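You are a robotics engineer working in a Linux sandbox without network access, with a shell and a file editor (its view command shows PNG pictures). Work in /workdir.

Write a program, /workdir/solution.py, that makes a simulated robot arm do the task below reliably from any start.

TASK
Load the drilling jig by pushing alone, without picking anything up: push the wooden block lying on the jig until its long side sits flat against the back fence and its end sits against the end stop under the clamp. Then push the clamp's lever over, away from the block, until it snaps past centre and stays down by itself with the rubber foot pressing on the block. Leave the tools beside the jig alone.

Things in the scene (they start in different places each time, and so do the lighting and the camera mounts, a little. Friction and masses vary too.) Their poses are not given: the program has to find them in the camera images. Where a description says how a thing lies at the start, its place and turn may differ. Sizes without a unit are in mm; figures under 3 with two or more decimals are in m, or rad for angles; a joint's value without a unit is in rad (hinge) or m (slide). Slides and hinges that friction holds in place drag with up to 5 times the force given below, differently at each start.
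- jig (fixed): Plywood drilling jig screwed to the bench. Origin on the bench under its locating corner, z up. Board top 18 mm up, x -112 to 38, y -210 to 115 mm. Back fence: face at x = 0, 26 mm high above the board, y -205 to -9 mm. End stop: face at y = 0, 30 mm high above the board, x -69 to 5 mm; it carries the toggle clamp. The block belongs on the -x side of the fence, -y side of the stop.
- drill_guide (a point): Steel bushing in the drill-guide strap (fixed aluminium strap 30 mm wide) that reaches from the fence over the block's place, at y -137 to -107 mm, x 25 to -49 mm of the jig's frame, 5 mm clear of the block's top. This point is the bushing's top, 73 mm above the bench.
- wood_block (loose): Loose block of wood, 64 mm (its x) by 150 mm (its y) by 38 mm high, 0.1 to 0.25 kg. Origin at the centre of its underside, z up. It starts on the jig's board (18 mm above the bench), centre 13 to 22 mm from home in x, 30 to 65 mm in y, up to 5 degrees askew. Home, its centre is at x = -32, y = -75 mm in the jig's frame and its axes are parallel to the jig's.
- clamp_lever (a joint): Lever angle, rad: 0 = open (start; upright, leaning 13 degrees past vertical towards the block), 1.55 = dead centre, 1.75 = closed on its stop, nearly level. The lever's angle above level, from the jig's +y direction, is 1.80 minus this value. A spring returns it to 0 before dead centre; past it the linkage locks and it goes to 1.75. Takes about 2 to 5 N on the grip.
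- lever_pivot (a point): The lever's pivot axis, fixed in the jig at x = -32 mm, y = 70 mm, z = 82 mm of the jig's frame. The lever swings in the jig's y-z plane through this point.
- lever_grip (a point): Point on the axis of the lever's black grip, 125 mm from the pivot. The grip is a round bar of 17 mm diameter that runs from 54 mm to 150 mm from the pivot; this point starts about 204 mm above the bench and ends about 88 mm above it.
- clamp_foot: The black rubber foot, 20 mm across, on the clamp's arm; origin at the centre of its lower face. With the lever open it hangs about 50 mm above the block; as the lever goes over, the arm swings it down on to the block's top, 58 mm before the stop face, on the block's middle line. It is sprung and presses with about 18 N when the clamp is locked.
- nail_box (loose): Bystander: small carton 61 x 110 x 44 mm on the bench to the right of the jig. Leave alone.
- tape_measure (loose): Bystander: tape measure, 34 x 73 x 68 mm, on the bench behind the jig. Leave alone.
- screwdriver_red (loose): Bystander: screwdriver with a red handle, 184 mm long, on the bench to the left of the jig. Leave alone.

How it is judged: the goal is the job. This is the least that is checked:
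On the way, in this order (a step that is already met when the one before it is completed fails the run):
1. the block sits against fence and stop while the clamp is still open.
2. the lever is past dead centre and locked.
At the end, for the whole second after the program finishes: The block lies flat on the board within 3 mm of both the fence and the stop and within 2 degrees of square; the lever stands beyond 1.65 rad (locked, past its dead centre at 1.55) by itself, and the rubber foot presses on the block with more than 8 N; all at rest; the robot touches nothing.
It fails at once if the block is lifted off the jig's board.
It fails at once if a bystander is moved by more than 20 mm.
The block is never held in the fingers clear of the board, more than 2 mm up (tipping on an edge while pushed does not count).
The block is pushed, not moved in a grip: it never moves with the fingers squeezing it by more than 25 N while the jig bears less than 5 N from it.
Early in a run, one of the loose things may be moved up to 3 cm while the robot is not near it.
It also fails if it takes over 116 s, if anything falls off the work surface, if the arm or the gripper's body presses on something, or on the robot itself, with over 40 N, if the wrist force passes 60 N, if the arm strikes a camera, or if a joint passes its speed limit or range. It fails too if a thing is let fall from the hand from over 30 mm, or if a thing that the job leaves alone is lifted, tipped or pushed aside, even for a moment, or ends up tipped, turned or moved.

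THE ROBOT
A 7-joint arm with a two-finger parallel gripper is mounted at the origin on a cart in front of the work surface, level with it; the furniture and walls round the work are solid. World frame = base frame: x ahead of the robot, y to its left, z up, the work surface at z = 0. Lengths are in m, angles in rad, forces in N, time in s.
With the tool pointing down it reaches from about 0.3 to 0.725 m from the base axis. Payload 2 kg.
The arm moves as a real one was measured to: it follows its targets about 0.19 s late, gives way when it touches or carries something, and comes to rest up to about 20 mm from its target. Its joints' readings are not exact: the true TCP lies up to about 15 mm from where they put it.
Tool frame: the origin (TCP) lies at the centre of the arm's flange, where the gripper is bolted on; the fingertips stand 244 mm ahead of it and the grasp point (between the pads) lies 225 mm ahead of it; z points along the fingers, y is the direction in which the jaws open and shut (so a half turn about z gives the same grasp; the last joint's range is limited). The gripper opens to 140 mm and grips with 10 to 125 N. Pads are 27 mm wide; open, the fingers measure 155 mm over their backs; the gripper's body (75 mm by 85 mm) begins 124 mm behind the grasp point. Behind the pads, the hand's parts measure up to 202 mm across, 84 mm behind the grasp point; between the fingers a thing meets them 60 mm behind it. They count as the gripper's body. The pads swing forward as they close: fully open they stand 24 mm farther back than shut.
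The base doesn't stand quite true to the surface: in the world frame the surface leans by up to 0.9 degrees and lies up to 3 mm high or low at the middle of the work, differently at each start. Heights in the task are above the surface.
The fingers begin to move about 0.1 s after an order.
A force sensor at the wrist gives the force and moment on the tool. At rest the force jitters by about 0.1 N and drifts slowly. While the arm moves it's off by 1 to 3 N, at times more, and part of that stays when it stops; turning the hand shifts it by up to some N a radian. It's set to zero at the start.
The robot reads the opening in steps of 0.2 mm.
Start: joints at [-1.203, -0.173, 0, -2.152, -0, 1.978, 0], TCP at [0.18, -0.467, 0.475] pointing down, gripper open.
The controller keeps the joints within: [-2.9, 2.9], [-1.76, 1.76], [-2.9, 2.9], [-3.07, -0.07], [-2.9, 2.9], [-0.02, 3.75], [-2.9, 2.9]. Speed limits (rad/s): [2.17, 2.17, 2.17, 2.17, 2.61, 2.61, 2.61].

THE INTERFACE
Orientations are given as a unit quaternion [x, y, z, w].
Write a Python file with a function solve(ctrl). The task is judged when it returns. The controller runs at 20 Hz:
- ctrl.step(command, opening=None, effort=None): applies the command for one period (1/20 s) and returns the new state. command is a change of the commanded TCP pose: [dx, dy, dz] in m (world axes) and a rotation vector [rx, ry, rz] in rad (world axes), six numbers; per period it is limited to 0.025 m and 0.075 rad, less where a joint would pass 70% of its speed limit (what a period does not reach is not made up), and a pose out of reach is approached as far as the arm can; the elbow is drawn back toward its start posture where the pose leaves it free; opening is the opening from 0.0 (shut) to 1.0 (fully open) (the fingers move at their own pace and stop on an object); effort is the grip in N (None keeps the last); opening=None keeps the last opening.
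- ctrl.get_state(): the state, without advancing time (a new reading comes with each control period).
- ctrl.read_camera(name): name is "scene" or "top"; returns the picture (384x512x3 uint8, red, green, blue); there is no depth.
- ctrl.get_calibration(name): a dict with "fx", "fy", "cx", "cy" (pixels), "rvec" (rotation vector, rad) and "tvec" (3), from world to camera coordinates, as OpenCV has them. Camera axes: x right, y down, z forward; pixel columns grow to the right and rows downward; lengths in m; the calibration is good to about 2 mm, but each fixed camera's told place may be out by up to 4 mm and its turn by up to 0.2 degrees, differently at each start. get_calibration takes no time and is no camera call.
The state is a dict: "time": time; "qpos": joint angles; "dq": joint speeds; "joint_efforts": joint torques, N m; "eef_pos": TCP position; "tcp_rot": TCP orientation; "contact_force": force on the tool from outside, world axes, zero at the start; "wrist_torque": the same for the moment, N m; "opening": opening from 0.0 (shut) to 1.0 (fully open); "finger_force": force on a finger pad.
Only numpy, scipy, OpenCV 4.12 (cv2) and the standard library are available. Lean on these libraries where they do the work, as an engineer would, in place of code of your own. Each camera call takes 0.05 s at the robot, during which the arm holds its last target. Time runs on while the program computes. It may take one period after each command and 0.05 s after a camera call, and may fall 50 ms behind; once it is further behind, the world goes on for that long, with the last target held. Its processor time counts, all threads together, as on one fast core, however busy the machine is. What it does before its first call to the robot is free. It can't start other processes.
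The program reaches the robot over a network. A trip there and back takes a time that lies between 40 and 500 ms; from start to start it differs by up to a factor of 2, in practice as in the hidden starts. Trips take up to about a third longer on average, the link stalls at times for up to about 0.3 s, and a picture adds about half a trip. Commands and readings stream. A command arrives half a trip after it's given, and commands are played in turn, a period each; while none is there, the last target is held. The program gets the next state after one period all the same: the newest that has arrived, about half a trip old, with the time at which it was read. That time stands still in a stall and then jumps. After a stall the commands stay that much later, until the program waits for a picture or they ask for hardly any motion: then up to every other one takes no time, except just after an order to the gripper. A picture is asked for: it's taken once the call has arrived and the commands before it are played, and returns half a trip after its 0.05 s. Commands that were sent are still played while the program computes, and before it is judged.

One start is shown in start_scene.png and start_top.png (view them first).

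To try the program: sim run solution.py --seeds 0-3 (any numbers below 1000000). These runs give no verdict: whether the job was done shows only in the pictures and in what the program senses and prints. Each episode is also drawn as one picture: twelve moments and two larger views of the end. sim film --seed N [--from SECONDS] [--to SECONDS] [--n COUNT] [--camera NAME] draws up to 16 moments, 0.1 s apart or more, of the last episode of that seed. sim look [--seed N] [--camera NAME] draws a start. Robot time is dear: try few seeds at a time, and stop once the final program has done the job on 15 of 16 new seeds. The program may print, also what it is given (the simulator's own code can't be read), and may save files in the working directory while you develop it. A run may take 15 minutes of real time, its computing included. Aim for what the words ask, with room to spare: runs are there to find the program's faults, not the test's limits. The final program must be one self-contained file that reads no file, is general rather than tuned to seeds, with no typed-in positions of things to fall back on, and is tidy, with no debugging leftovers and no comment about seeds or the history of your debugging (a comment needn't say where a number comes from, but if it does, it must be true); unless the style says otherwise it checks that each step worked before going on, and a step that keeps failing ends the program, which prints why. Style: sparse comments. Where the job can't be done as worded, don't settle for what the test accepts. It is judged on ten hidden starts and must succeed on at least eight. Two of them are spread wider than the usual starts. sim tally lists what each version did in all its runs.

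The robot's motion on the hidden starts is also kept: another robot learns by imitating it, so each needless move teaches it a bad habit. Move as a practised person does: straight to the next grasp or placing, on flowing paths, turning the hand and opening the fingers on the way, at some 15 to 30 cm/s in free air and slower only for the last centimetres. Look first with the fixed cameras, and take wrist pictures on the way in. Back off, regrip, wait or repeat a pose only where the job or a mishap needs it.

View /workdir/start_scene.png

View /workdir/start_top.png

```bash
cd /workdir; ls -la; sim --help; sim run --help; sim look --help; sim film --help; python -V; nproc
```

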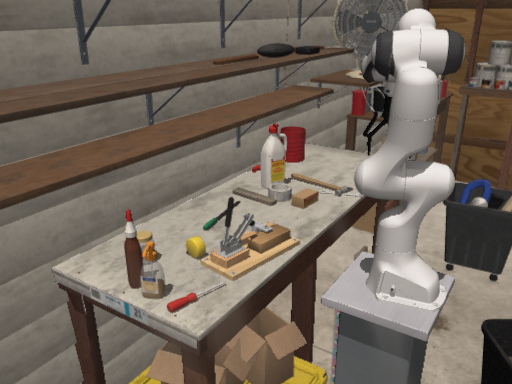

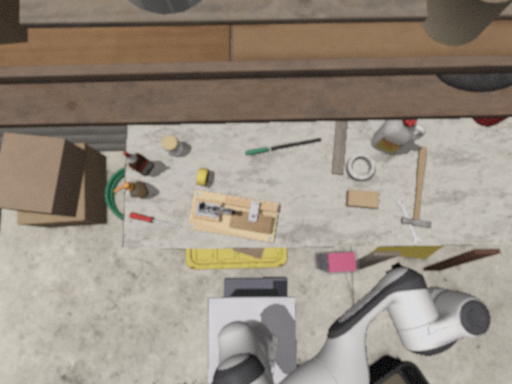

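```text
total 564
drwxr-xr-x  3 agent agent   4096 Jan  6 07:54 .
drwxr-xr-x 23 root  root    4096 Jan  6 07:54 ..
drwxr-xr-x  2 agent agent   4096 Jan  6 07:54 pics
-rw-r--r--  1 agent agent 271465 Jan  1  1970 start_scene.png
-rw-r--r--  1 agent agent 287884 Jan  1  1970 start_top.png
usage: sim [-h] {run,look,film,tally} ...

positional arguments:
  {run,look,film,tally}

options:
  -h, --help            show this help message and exit
usage: sim run [-h] [--seeds SEEDS] [--film] program

positional arguments:
  program

options:
  -h, --help     show this help message and exit
  --seeds SEEDS
  --film
usage: sim look [-h] [--seed SEED] [--camera CAMERA]

options:
  -h, --help       show this help message and exit
  --seed SEED
  --camera CAMERA
usage: sim film [-h] [--seed SEED] [--from START] [--to STOP] [--n N]
                [--camera CAMERA]

options:
  -h, --help       show this help message and exit
  --seed SEED
  --from START
  --to STOP
  --n N
  --camera CAMERA
Python 3.13.15
4
```

```bash
cd /workdir; mkdir -p d; cat > grab.py <<'E'
import numpy as np, pickle, time, os
def solve(ctrl):
    s=ctrl.get_state()
    d={n:(ctrl.read_camera(n),ctrl.get_calibration(n)) for n in("top","scene")}
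    d['s']=s
    d['top2']=ctrl.read_camera('top')
    k=len(os.listdir('/workdir/d'))
    pickle.dump(d,open('/workdir/d/g%d.pk'%k,'wb'))
    print(k,s,d['top'][1],d['scene'][1],ctrl.get_state()['time'])
E
time sim run grab.py --seeds 0; ls d pics; sim look --seed 1; ls pics
```

```text
seed 0: ran (2.99 s)
  peaks (forces smoothed over 0.04 s; joint_speed as a share of its limit): {'wrist_N': 0.06, 'joint_speed': 0.0}
  printed:
    0 {'time': 0.0, 'qpos': array([-1.20300757e+00, -1.70591037e-01,  1.48421519e-05, -2.15259409e+00,
            3.30941705e-08,  1.97839817e+00,  1.44229758e-05]), 'dq': array([-0.00367879, -0.00157675, -0.00326495, -0.00043424,  0.00164434,
            0.00600752,  0.00067628]), 'joint_efforts': array([ -0.0939407 , -26.02074245,  -0.26518563,  24.23920701,
             0.64761163,   2.65006879,  -0.02702176]), 'eef_pos': array([ 0.1798687 , -0.46678036,  0.47326808]), 'tcp_rot': array([ 0.82448429, -0.56588197, -0.0014868 , -0.00101892]), 'contact_force': array([0., 0., 0.]), 'wrist_torque': array([-0.00152784, -0.00098826, -0.00229811]), 'finger_force': 0.0, 'opening': 0.9999428571428571} {'fx': 381.85597889702257, 'fy': 381.85597889702257, 'cx': 254.3060971266722, 'cy': 193.9686551995702, 'rvec': array([ 2.14443275, -2.13674228,  0.15396441]), 'tvec': array([-0.0221091 ,  0.53659269,  1.37583143])} {'fx': 468.3828446721819, 'fy': 468.3828446721819, 'cx': 257.2575673828611, 'cy': 197.23390054691782, 'rvec': array([ 0.64466253, -2.30194176,  1.48459998]), 'tvec': array([0.38879305, 0.23620757, 1.36403673])} 1.525
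1 run
d:
g0.pk

pics:
picture: /workdir/pics/look_1.png
look_1.png

real	0m8.526s
user	0m0.027s
sys	0m0.008s
```

```bash
cd /workdir; sim run grab.py --seeds 1-9 | grep -c ran; ls d pics; cat > v.py <<'E'
import pickle,cv2,numpy as np,glob
def P(c,X): return cv2.projectPoints(np.array(X,float).reshape(-1,3),c['rvec'],c['tvec'],np.array([[c['fx'],0,c['cx']],[0,c['fy'],c['cy']],[0,0,1]]),None)[0].reshape(-1,2)
for n in('top','scene'):
  T=[]
  for k in range(10):
    d=pickle.load(open(f'd/g{k}.pk','rb'));im,c=d[n]
    R=cv2.Rodrigues(c['rvec'])[0];print(n,k,-R.T@c['tvec'],c['fx'],np.abs(d['top'][0].astype(int)-d['top2']).mean())
    u,v=P(c,[.47,.03,.04])[0].astype(int)
    T.append(cv2.resize(im[v-55:v+55,u-80:u+80,::-1],None,fx=4,fy=4,interpolation=cv2.INTER_CUBIC))
  cv2.imwrite(f'pics/{n}.png',np.vstack([np.hstack(T[i:i+3]) for i in(0,3,6)]))
E
python v.py
```

View /workdir/pics/top.png

View /workdir/pics/scene.png

```text
9
d:
g0.pk
g1.pk
g2.pk
g3.pk
g4.pk
g5.pk
g6.pk
g7.pk
g8.pk
g9.pk

pics:
look_1.png
top 0 [ 0.32520077 -0.0294858   1.44038457] 381.85597889702257 1.8237762451171875
top 1 [ 0.3449086  -0.02772684  1.43671125] 381.85597889702257 1.9103495279947917
top 2 [ 0.30773942 -0.05067655  1.46009278] 381.85597889702257 1.8533799913194444
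top 3 [ 0.30542599 -0.04230447  1.451345  ] 381.85597889702257 1.8498077392578125
top 4 [ 0.34149228 -0.0266143   1.43665688] 381.85597889702257 1.8695034450954862
top 5 [ 0.32695728 -0.05290264  1.46545601] 381.85597889702257 2.0357496473524304
top 6 [ 0.30305658 -0.04869539  1.46070374] 381.85597889702257 1.9133826361762152
top 7 [ 0.3188412  -0.03635393  1.43104516] 381.85597889702257 2.086295233832465
top 8 [ 0.309142   -0.02064308  1.45226827] 381.85597889702257 1.87225341796875
top 9 [ 0.31368791 -0.02795681  1.45883801] 381.85597889702257 1.8742506239149306
scene 0 [-0.3055256   1.16928482  0.77908752] 468.3828446721819 1.8237762451171875
scene 1 [-0.28079407  1.19418314  0.77945736] 468.3828446721819 1.9103495279947917
scene 2 [-0.31181418  1.16570219  0.78646476] 468.3828446721819 1.8533799913194444
scene 3 [-0.31239895  1.18170912  0.77151318] 468.3828446721819 1.8498077392578125
scene 4 [-0.2871399   1.19857773  0.79734796] 468.3828446721819 1.8695034450954862
scene 5 [-0.27992086  1.19984937  0.80587403] 468.3828446721819 2.0357496473524304
scene 6 [-0.29956383  1.19214445  0.78345821] 468.3828446721819 1.9133826361762152
scene 7 [-0.32453174  1.17138706  0.77462803] 468.3828446721819 2.086295233832465
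scene 8 [-0.31762905  1.19499533  0.79016661] 468.3828446721819 1.87225341796875
scene 9 [-0.30022744  1.21094801  0.76844119] 468.3828446721819 1.8742506239149306
```

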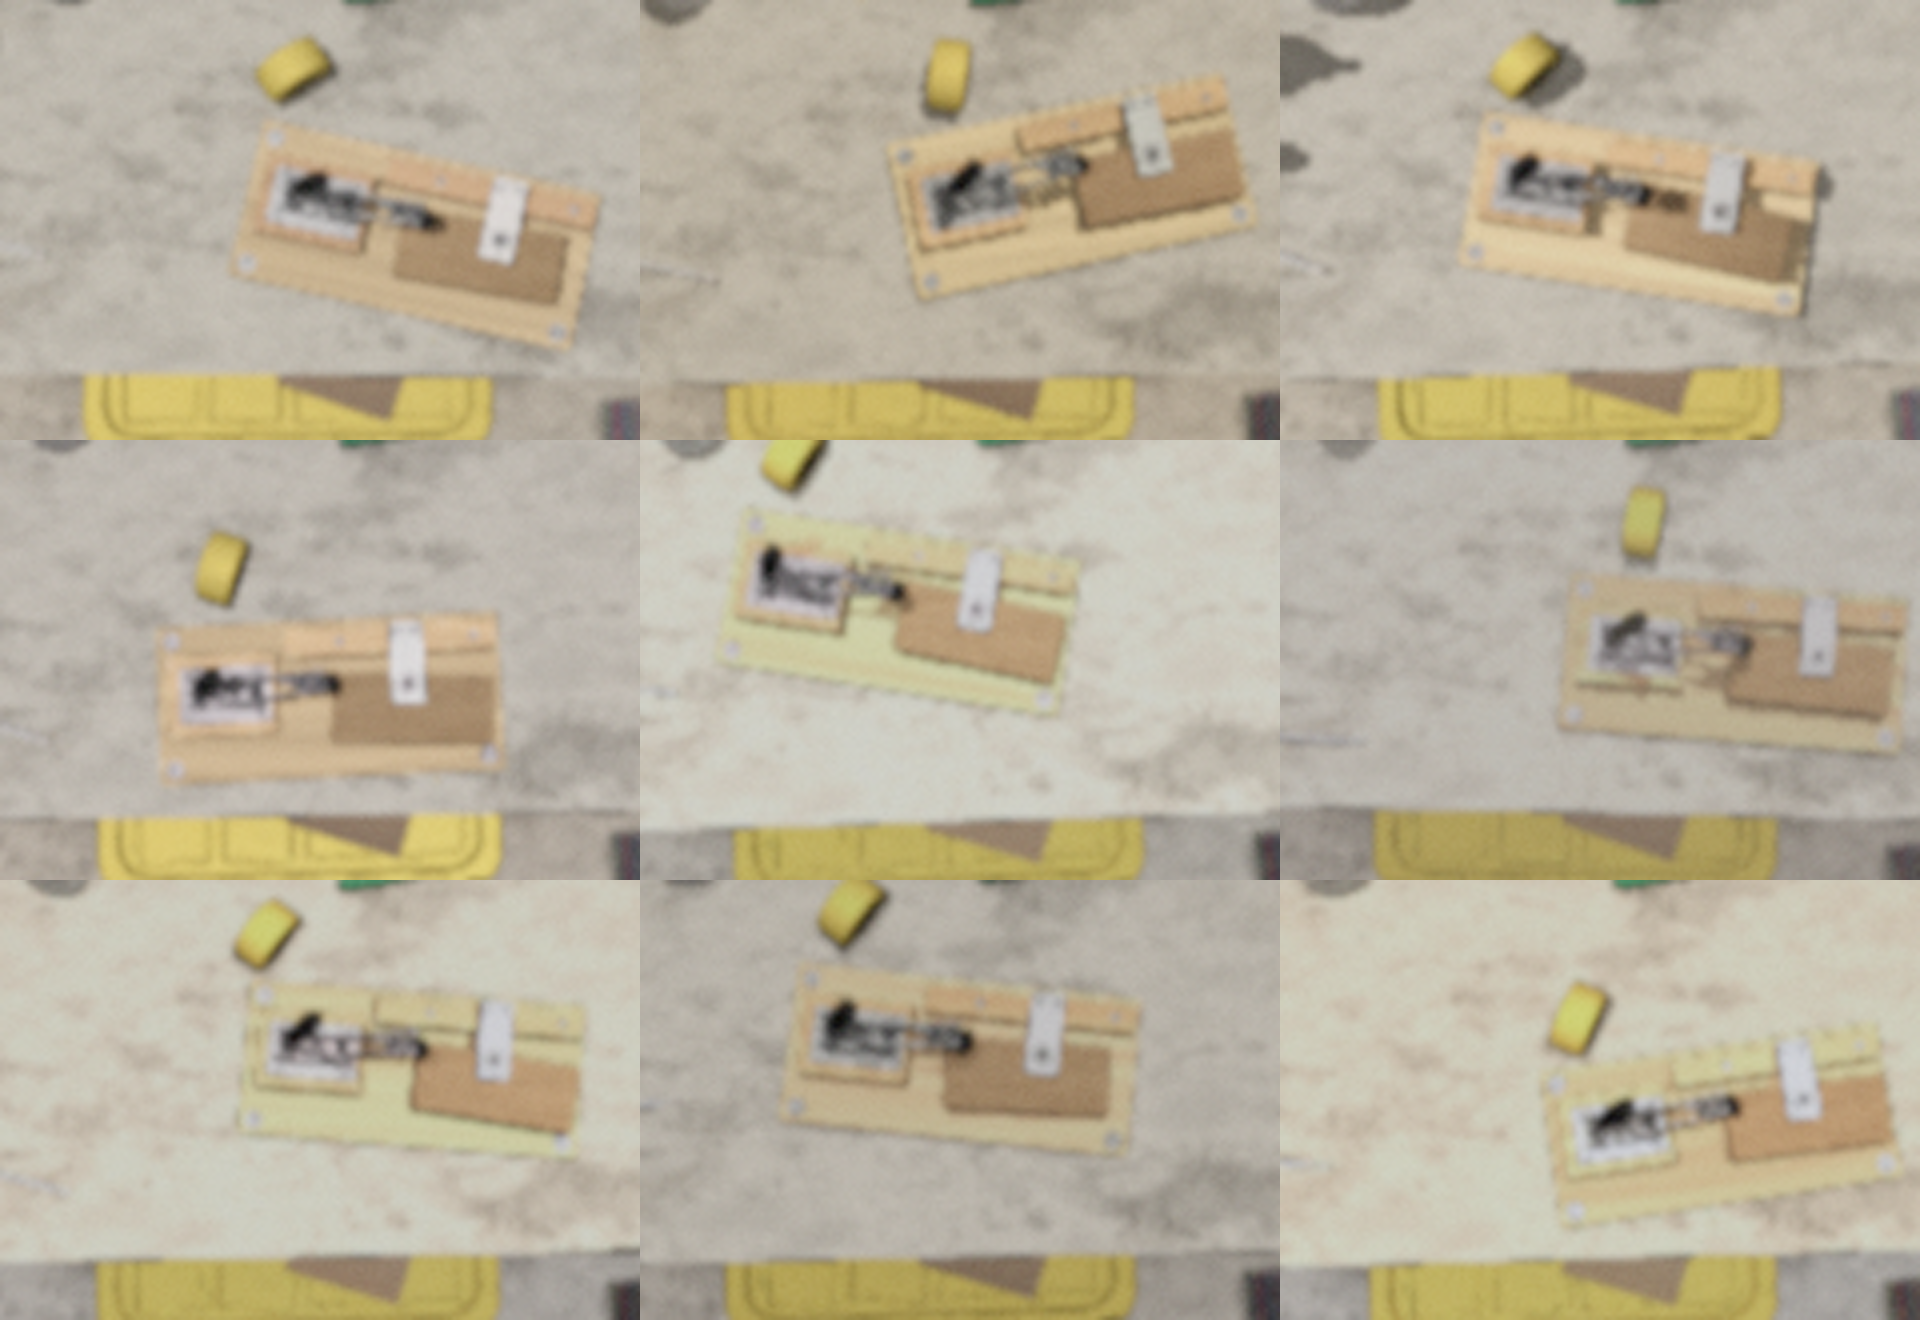

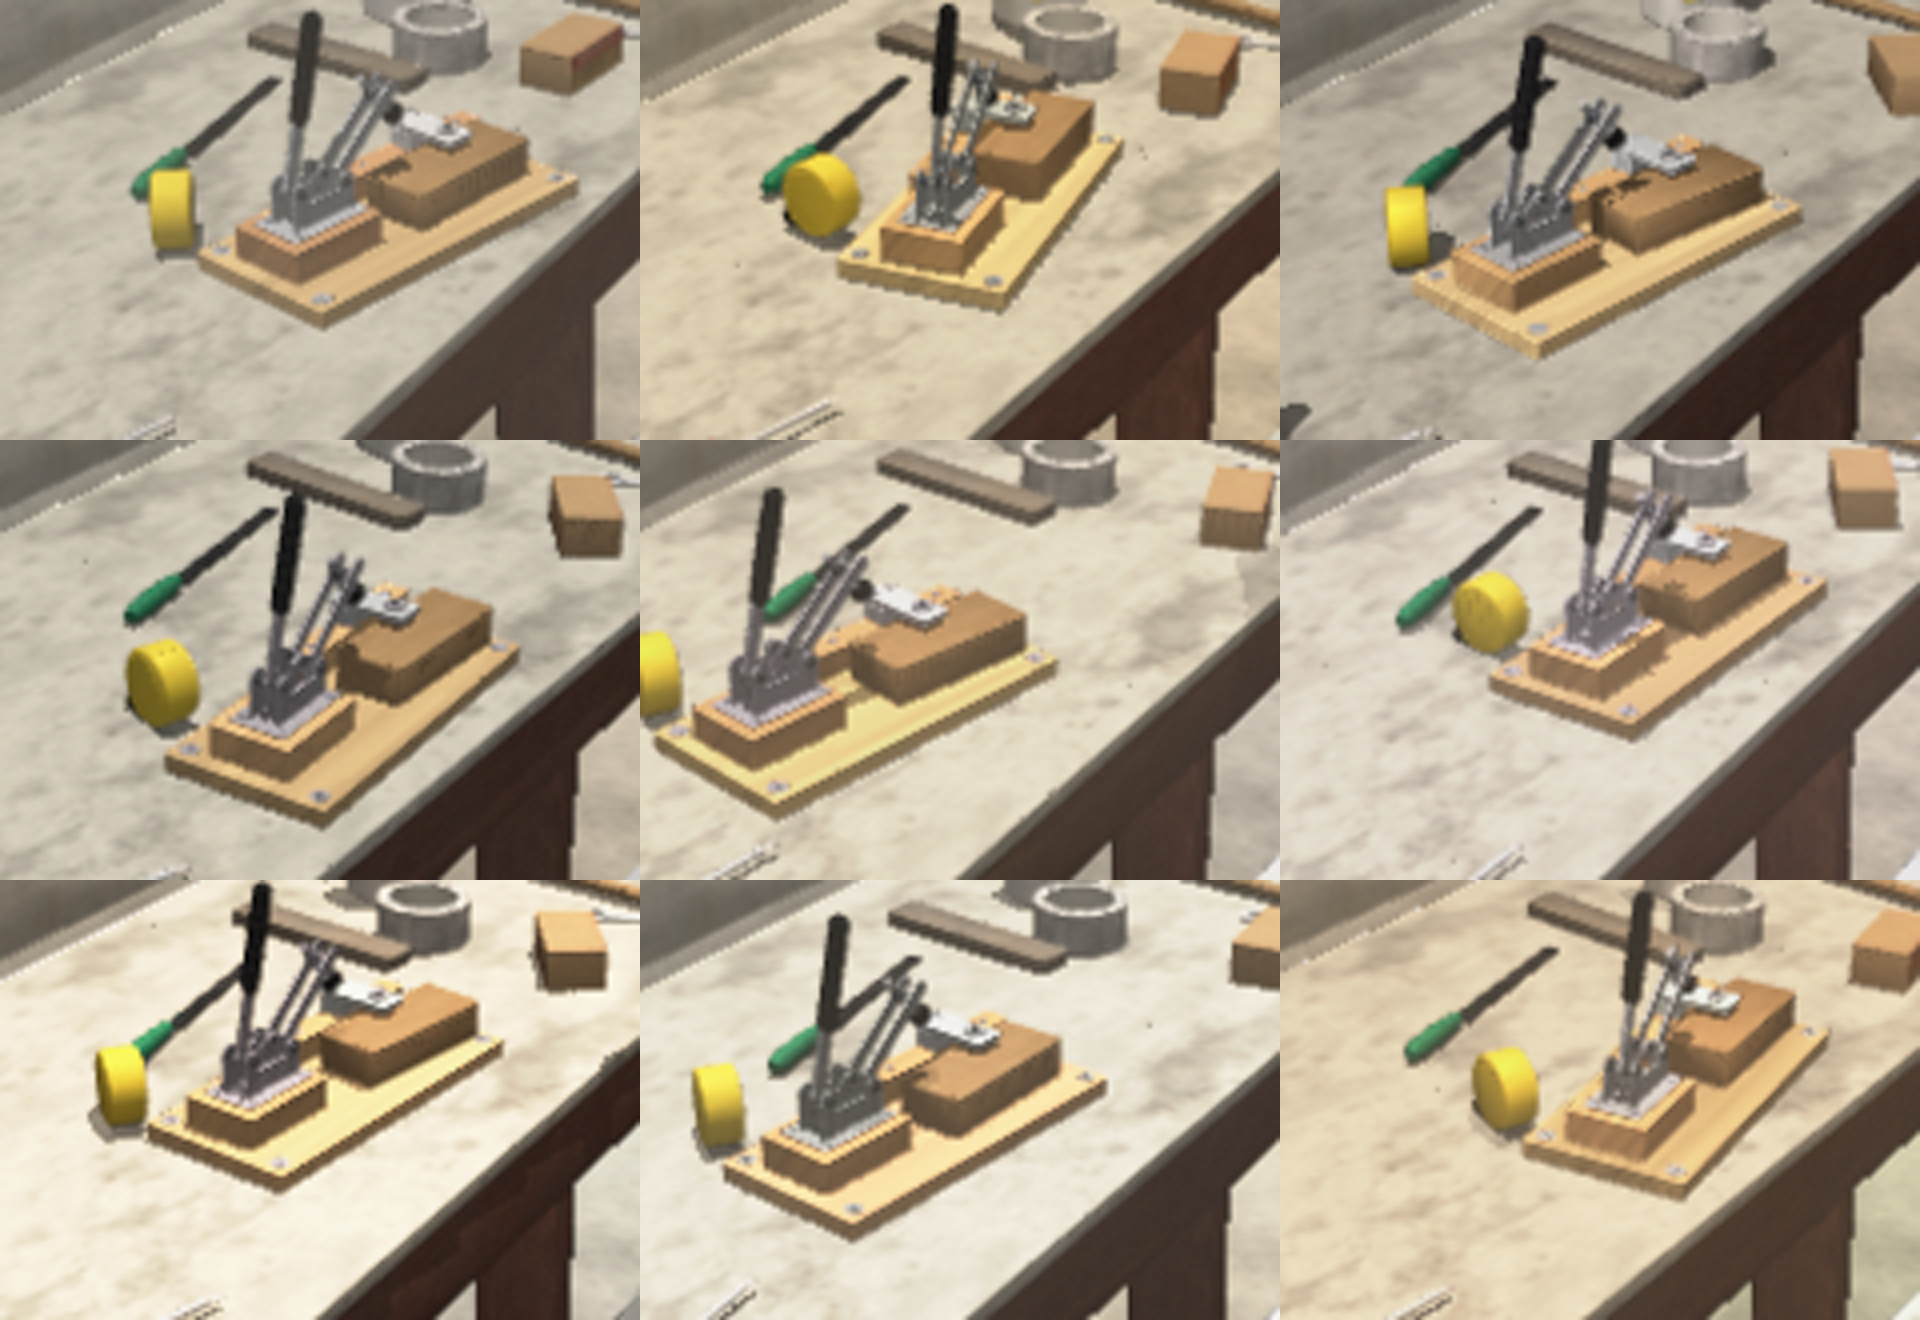

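```bash
cd /workdir; cat > vis.py <<'E'
import itertools
import cv2
import numpy as np
from scipy.ndimage import map_coordinates
from scipy.optimize import minimize
from scipy.spatial.transform import Rotation

# Boxes (low corner, high corner) in the jig's frame; the block in its own.
BOARD = np.array([[-112, -210, 0], [38, 115, 18]]) / 1000
FENCE = np.array([[0, -205, 18], [30, -9, 44]]) / 1000
STOP = np.array([[-69, 0, 18], [5, 100, 48]]) / 1000
STRAP = np.array([[-49, -137, 61], [25, -107, 69]]) / 1000
CLAMP = np.array([[-54, 10, 48], [-10, 92, 88]]) / 1000
CLAMP_ARM = np.array([[-44, -68, 85], [-20, 20, 140]]) / 1000
BLOCK = np.array([[-32, -75, 0], [32, 75, 38]]) / 1000
HOME = np.array([-0.032, -0.075, 0.0])

def frame(x, y, yaw, z=0.0):
    c, s = np.cos(yaw), np.sin(yaw)
    return np.array([[c, -s, 0, x], [s, c, 0, y], [0, 0, 1, z], [0, 0, 0, 1]])

def apply(T, points):
    return points @ T[:3, :3].T + T[:3, 3]

class Camera:
    def __init__(self, cal):
        self.focal = np.array([cal["fx"], cal["fy"]])
        self.centre = np.array([cal["cx"], cal["cy"]])
        self.T = np.eye(4)
        self.T[:3, :3] = Rotation.from_rotvec(cal["rvec"]).as_matrix()
        self.T[:3, 3] = cal["tvec"]
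    def project(self, points):
        p = apply(self.T, points)
        return p[..., :2] / p[..., 2:] * self.focal + self.centre
    def eye(self):
        return np.linalg.inv(self.T)[:3, 3]

def sample(image, pixels):
    p = pixels.astype(np.float32)
    return cv2.remap(image, p[..., 0], p[..., 1], cv2.INTER_LINEAR, borderMode=cv2.BORDER_REPLICATE)

def hidden(points, eye, box):
    with np.errstate(divide="ignore", invalid="ignore"):
        t = (box[:, None] + [[[2e-4]], [[-2e-4]]] - points) / (eye - points)
    return np.maximum(t.min(0).max(1), 0) < t.max(0).min(1)

def box_edges(box, step=0.005):
    points, tangents = [], []
    for axis in range(3):
        others = [a for a in range(3) if a != axis]
        along = np.arange(box[0, axis] + step / 2, box[1, axis], step)
        for i, j in itertools.product((0, 1), repeat=2):
            p = np.empty((len(along), 3))
            p[:, axis], p[:, others] = along, (box[i, others[0]], box[j, others[1]])
            points.append(p)
            tangents.append(np.tile(np.eye(3)[axis], (len(p), 1)))
    return np.vstack(points), np.vstack(tangents)

class Outline:
    """The edges of some boxes that a camera sees, scored by the contrast across them."""
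    def __init__(self, camera, image, boxes, pose, occluders):
        self.camera, self.image = camera, np.sqrt(image.astype(np.float32))
        points, tangents = map(np.vstack, zip(*map(box_edges, boxes)))
        seen = np.ones(len(points), bool)
        for box, T in [(b, pose) for b in boxes] + occluders:
            back = np.linalg.inv(T)
            seen &= ~hidden(apply(back @ pose, points), apply(back, camera.eye()), box)
        self.points = points[seen]
        along = camera.project(apply(pose, self.points + 0.001 * tangents[seen])) - camera.project(apply(pose, self.points))
        length = np.linalg.norm(along, axis=1, keepdims=True)
        self.normal = along[:, ::-1] * [1, -1] / length
        self.weight = length[:, 0] / length.sum()
    def score(self, poses, reach=0.8):
        poses = np.reshape(poses, (-1, 4, 4))
        world = self.points @ poses[:, :3, :3].transpose(0, 2, 1) + poses[:, None, :3, 3]
        px = self.camera.project(world)
        step = sample(self.image, px + reach * self.normal) - sample(self.image, px - reach * self.normal)
        return np.tanh(np.linalg.norm(step, axis=2) / 2.5) @ self.weight

def climb(score, start, size):
    simplex = np.vstack([np.zeros(len(start)), np.eye(len(start))])
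    fit = minimize(lambda u: -score(start + u * size), simplex[0], method="Nelder-Mead",
                   options={"initial_simplex": simplex, "xatol": 0.03, "fatol": 1e-3})
    return start + fit.x * size, -fit.fun

def rough_jig(camera, image):
    cell, half = 0.005, 44
    xs, ys = np.arange(0.08, 0.95, cell), np.arange(-0.6, 0.6, cell)
    grid = np.stack(np.meshgrid(xs, ys, [0.035], indexing="ij"), -1)[:, :, 0]
    plan = sample(image.astype(np.float32), camera.project(grid)) + 5
    wood = np.clip((plan[..., 0] - plan[..., 2]) / plan[..., 0], 0, 0.45)
    shade = np.log(plan[..., 1])
    shade -= cv2.GaussianBlur(shade, (0, 0), 12)
    features = np.dstack([wood, 0.2 * shade])
    middle = BOARD.mean(0)
    local = np.stack(np.meshgrid(*[np.arange(-half, half + 1) * cell] * 2, [0], indexing="ij"), -1)[:, :, 0]
    patches = [(BOARD, (0.33, 0.02)), (BLOCK + [-0.05, -0.122, 0], (0.43, -0.07)),
               (STRAP, (0.1, 0.04)), (CLAMP, (0.08, -0.1)), (CLAMP_ARM, (0.15, -0.1))]
    best = (-1, None)
    for yaw in np.radians(np.arange(-48, 49, 4)):
        p = apply(frame(0, 0, -yaw), local) + middle
        template = np.full((*p.shape[:2], 2), (0.12, 0.0), np.float32)
        for box, look in patches:
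            template[((p > box[0]) & (p < box[1]))[..., :2].all(-1)] = look
        _, match, _, (j, i) = cv2.minMaxLoc(cv2.matchTemplate(features, template, cv2.TM_CCOEFF_NORMED))
        if match > best[0]:
            origin = apply(frame(xs[i + half], ys[j + half], yaw), -middle)
            best = (match, np.array([*origin[:2], yaw]))
    return best

def grid(centre, *ranges):
    return centre + np.array(list(itertools.product(*ranges)))

def fit_jig(camera, image, guess):
    T = frame(*guess)
    outline = Outline(camera, image, [BOARD, FENCE, STOP, STRAP], T,
                      [(CLAMP, T), (CLAMP_ARM, T), (BLOCK, T @ frame(-0.05, -0.122, 0, 0.018))])
    shifts = np.arange(-4, 5) * 0.004
    tries = grid(guess, shifts, shifts, [-0.03, 0, 0.03])
    pose = tries[outline.score([frame(*p) for p in tries], 1.2).argmax()]
    return climb(lambda p: outline.score(frame(*p))[0], pose, np.array([0.002, 0.002, 0.015]))
E
cat > t1.py <<'E'
from vis import *
import pickle,time
A=[];B=[]
for k in range(10):
    d=pickle.load(open(f'd/g{k}.pk','rb'))
    C={n:Camera(d[n][1]) for n in('top','scene')}
    t=time.time();m,g=rough_jig(C['top'],d['top'][0]);t1=time.time()
    a,sa=fit_jig(C['top'],d['top'][0],g);b,sb=fit_jig(C['scene'],d['scene'][0],a)
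    u=[1000,1000,57.3]
    print(k,round(m,2),(g*u).round(1),(a*u).round(1),round(sa,2),((b-a)*u).round(1),round(sb,2),round(t1-t,2),round(time.time()-t1,2))
    for n,p,L in(('top',a,A),('scene',b,B)):
        c=C[n].project(apply(frame(*p),np.array([-.037,-.045,.05]))).astype(int)-[60,45]
        im=cv2.resize(d[n][0][c[1]:c[1]+90,c[0]:c[0]+120,::-1],None,fx=7,fy=7,interpolation=cv2.INTER_CUBIC)
        T=frame(*p);o=Outline(C[n],d[n][0],[BOARD,FENCE,STOP,STRAP],T,[(CLAMP, T), (CLAMP_ARM, T), (BLOCK, T @ frame(-0.05, -0.122, 0, 0.018))])
        for q in (C[n].project(apply(T,o.points))-c+.5)*7-.5: cv2.circle(im,tuple(q.round().astype(int)),1,(255,0,0),-1)
        L.append(im)
cv2.imwrite('pics/fit.png',np.vstack([np.hstack([A[i],B[i]]) for i in(1,2,4)]))
E
python t1.py
```

View /workdir/pics/fit.png

```text
0 0.43 [511.1 -16.2 -12. ] [508.6 -14.1 -11.5] 0.34 [-9.2 -2.4 -1.1] 0.81 0.11 0.04
1 0.58 [536.3 -20.8  12. ] [528.1 -15.2  11.4] 0.38 [4.6 3.8 0.4] 0.86 0.11 0.03
2 0.46 [610.1 -10.7 -48. ] [612.3 -20.8 -50.1] 0.24 [-11.9  -0.5   1.7] 0.45 0.11 0.04
3 0.52 [370.2  74.8  -4. ] [366.9  89.7  -1. ] 0.22 [  3.3 -10.6  -0.3] 0.41 0.1 0.03
4 0.55 [580.2 134.8  -4. ] [566.5 133.9  -8.8] 0.32 [ 9.1 -3.1 -1.7] 0.86 0.1 0.03
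5 0.46 [363.3  96.9  -8. ] [352.6  85.9  -6.6] 0.16 [19.9  5.3  4.4] 0.27 0.11 0.03
6 0.5 [606.5 -34.3 -32. ] [600.2 -38.8 -28.9] 0.24 [ 7.3 -6.7  1.8] 0.56 0.11 0.03
7 0.55 [610.   54.6 -28. ] [602.1  59.7 -26.7] 0.25 [ -9.3 -11.3   2.3] 0.54 0.1 0.04
8 0.48 [365.2  94.8  -4. ] [347.9  95.1  -7.1] 0.19 [ 9.9 10.6  1.2] 0.24 0.1 0.03
9 0.5 [370.2  89.8  -4. ] [365.2  90.2   1.3] 0.25 [-13.6 -14.7   2.2] 0.33 0.11 0.03
```

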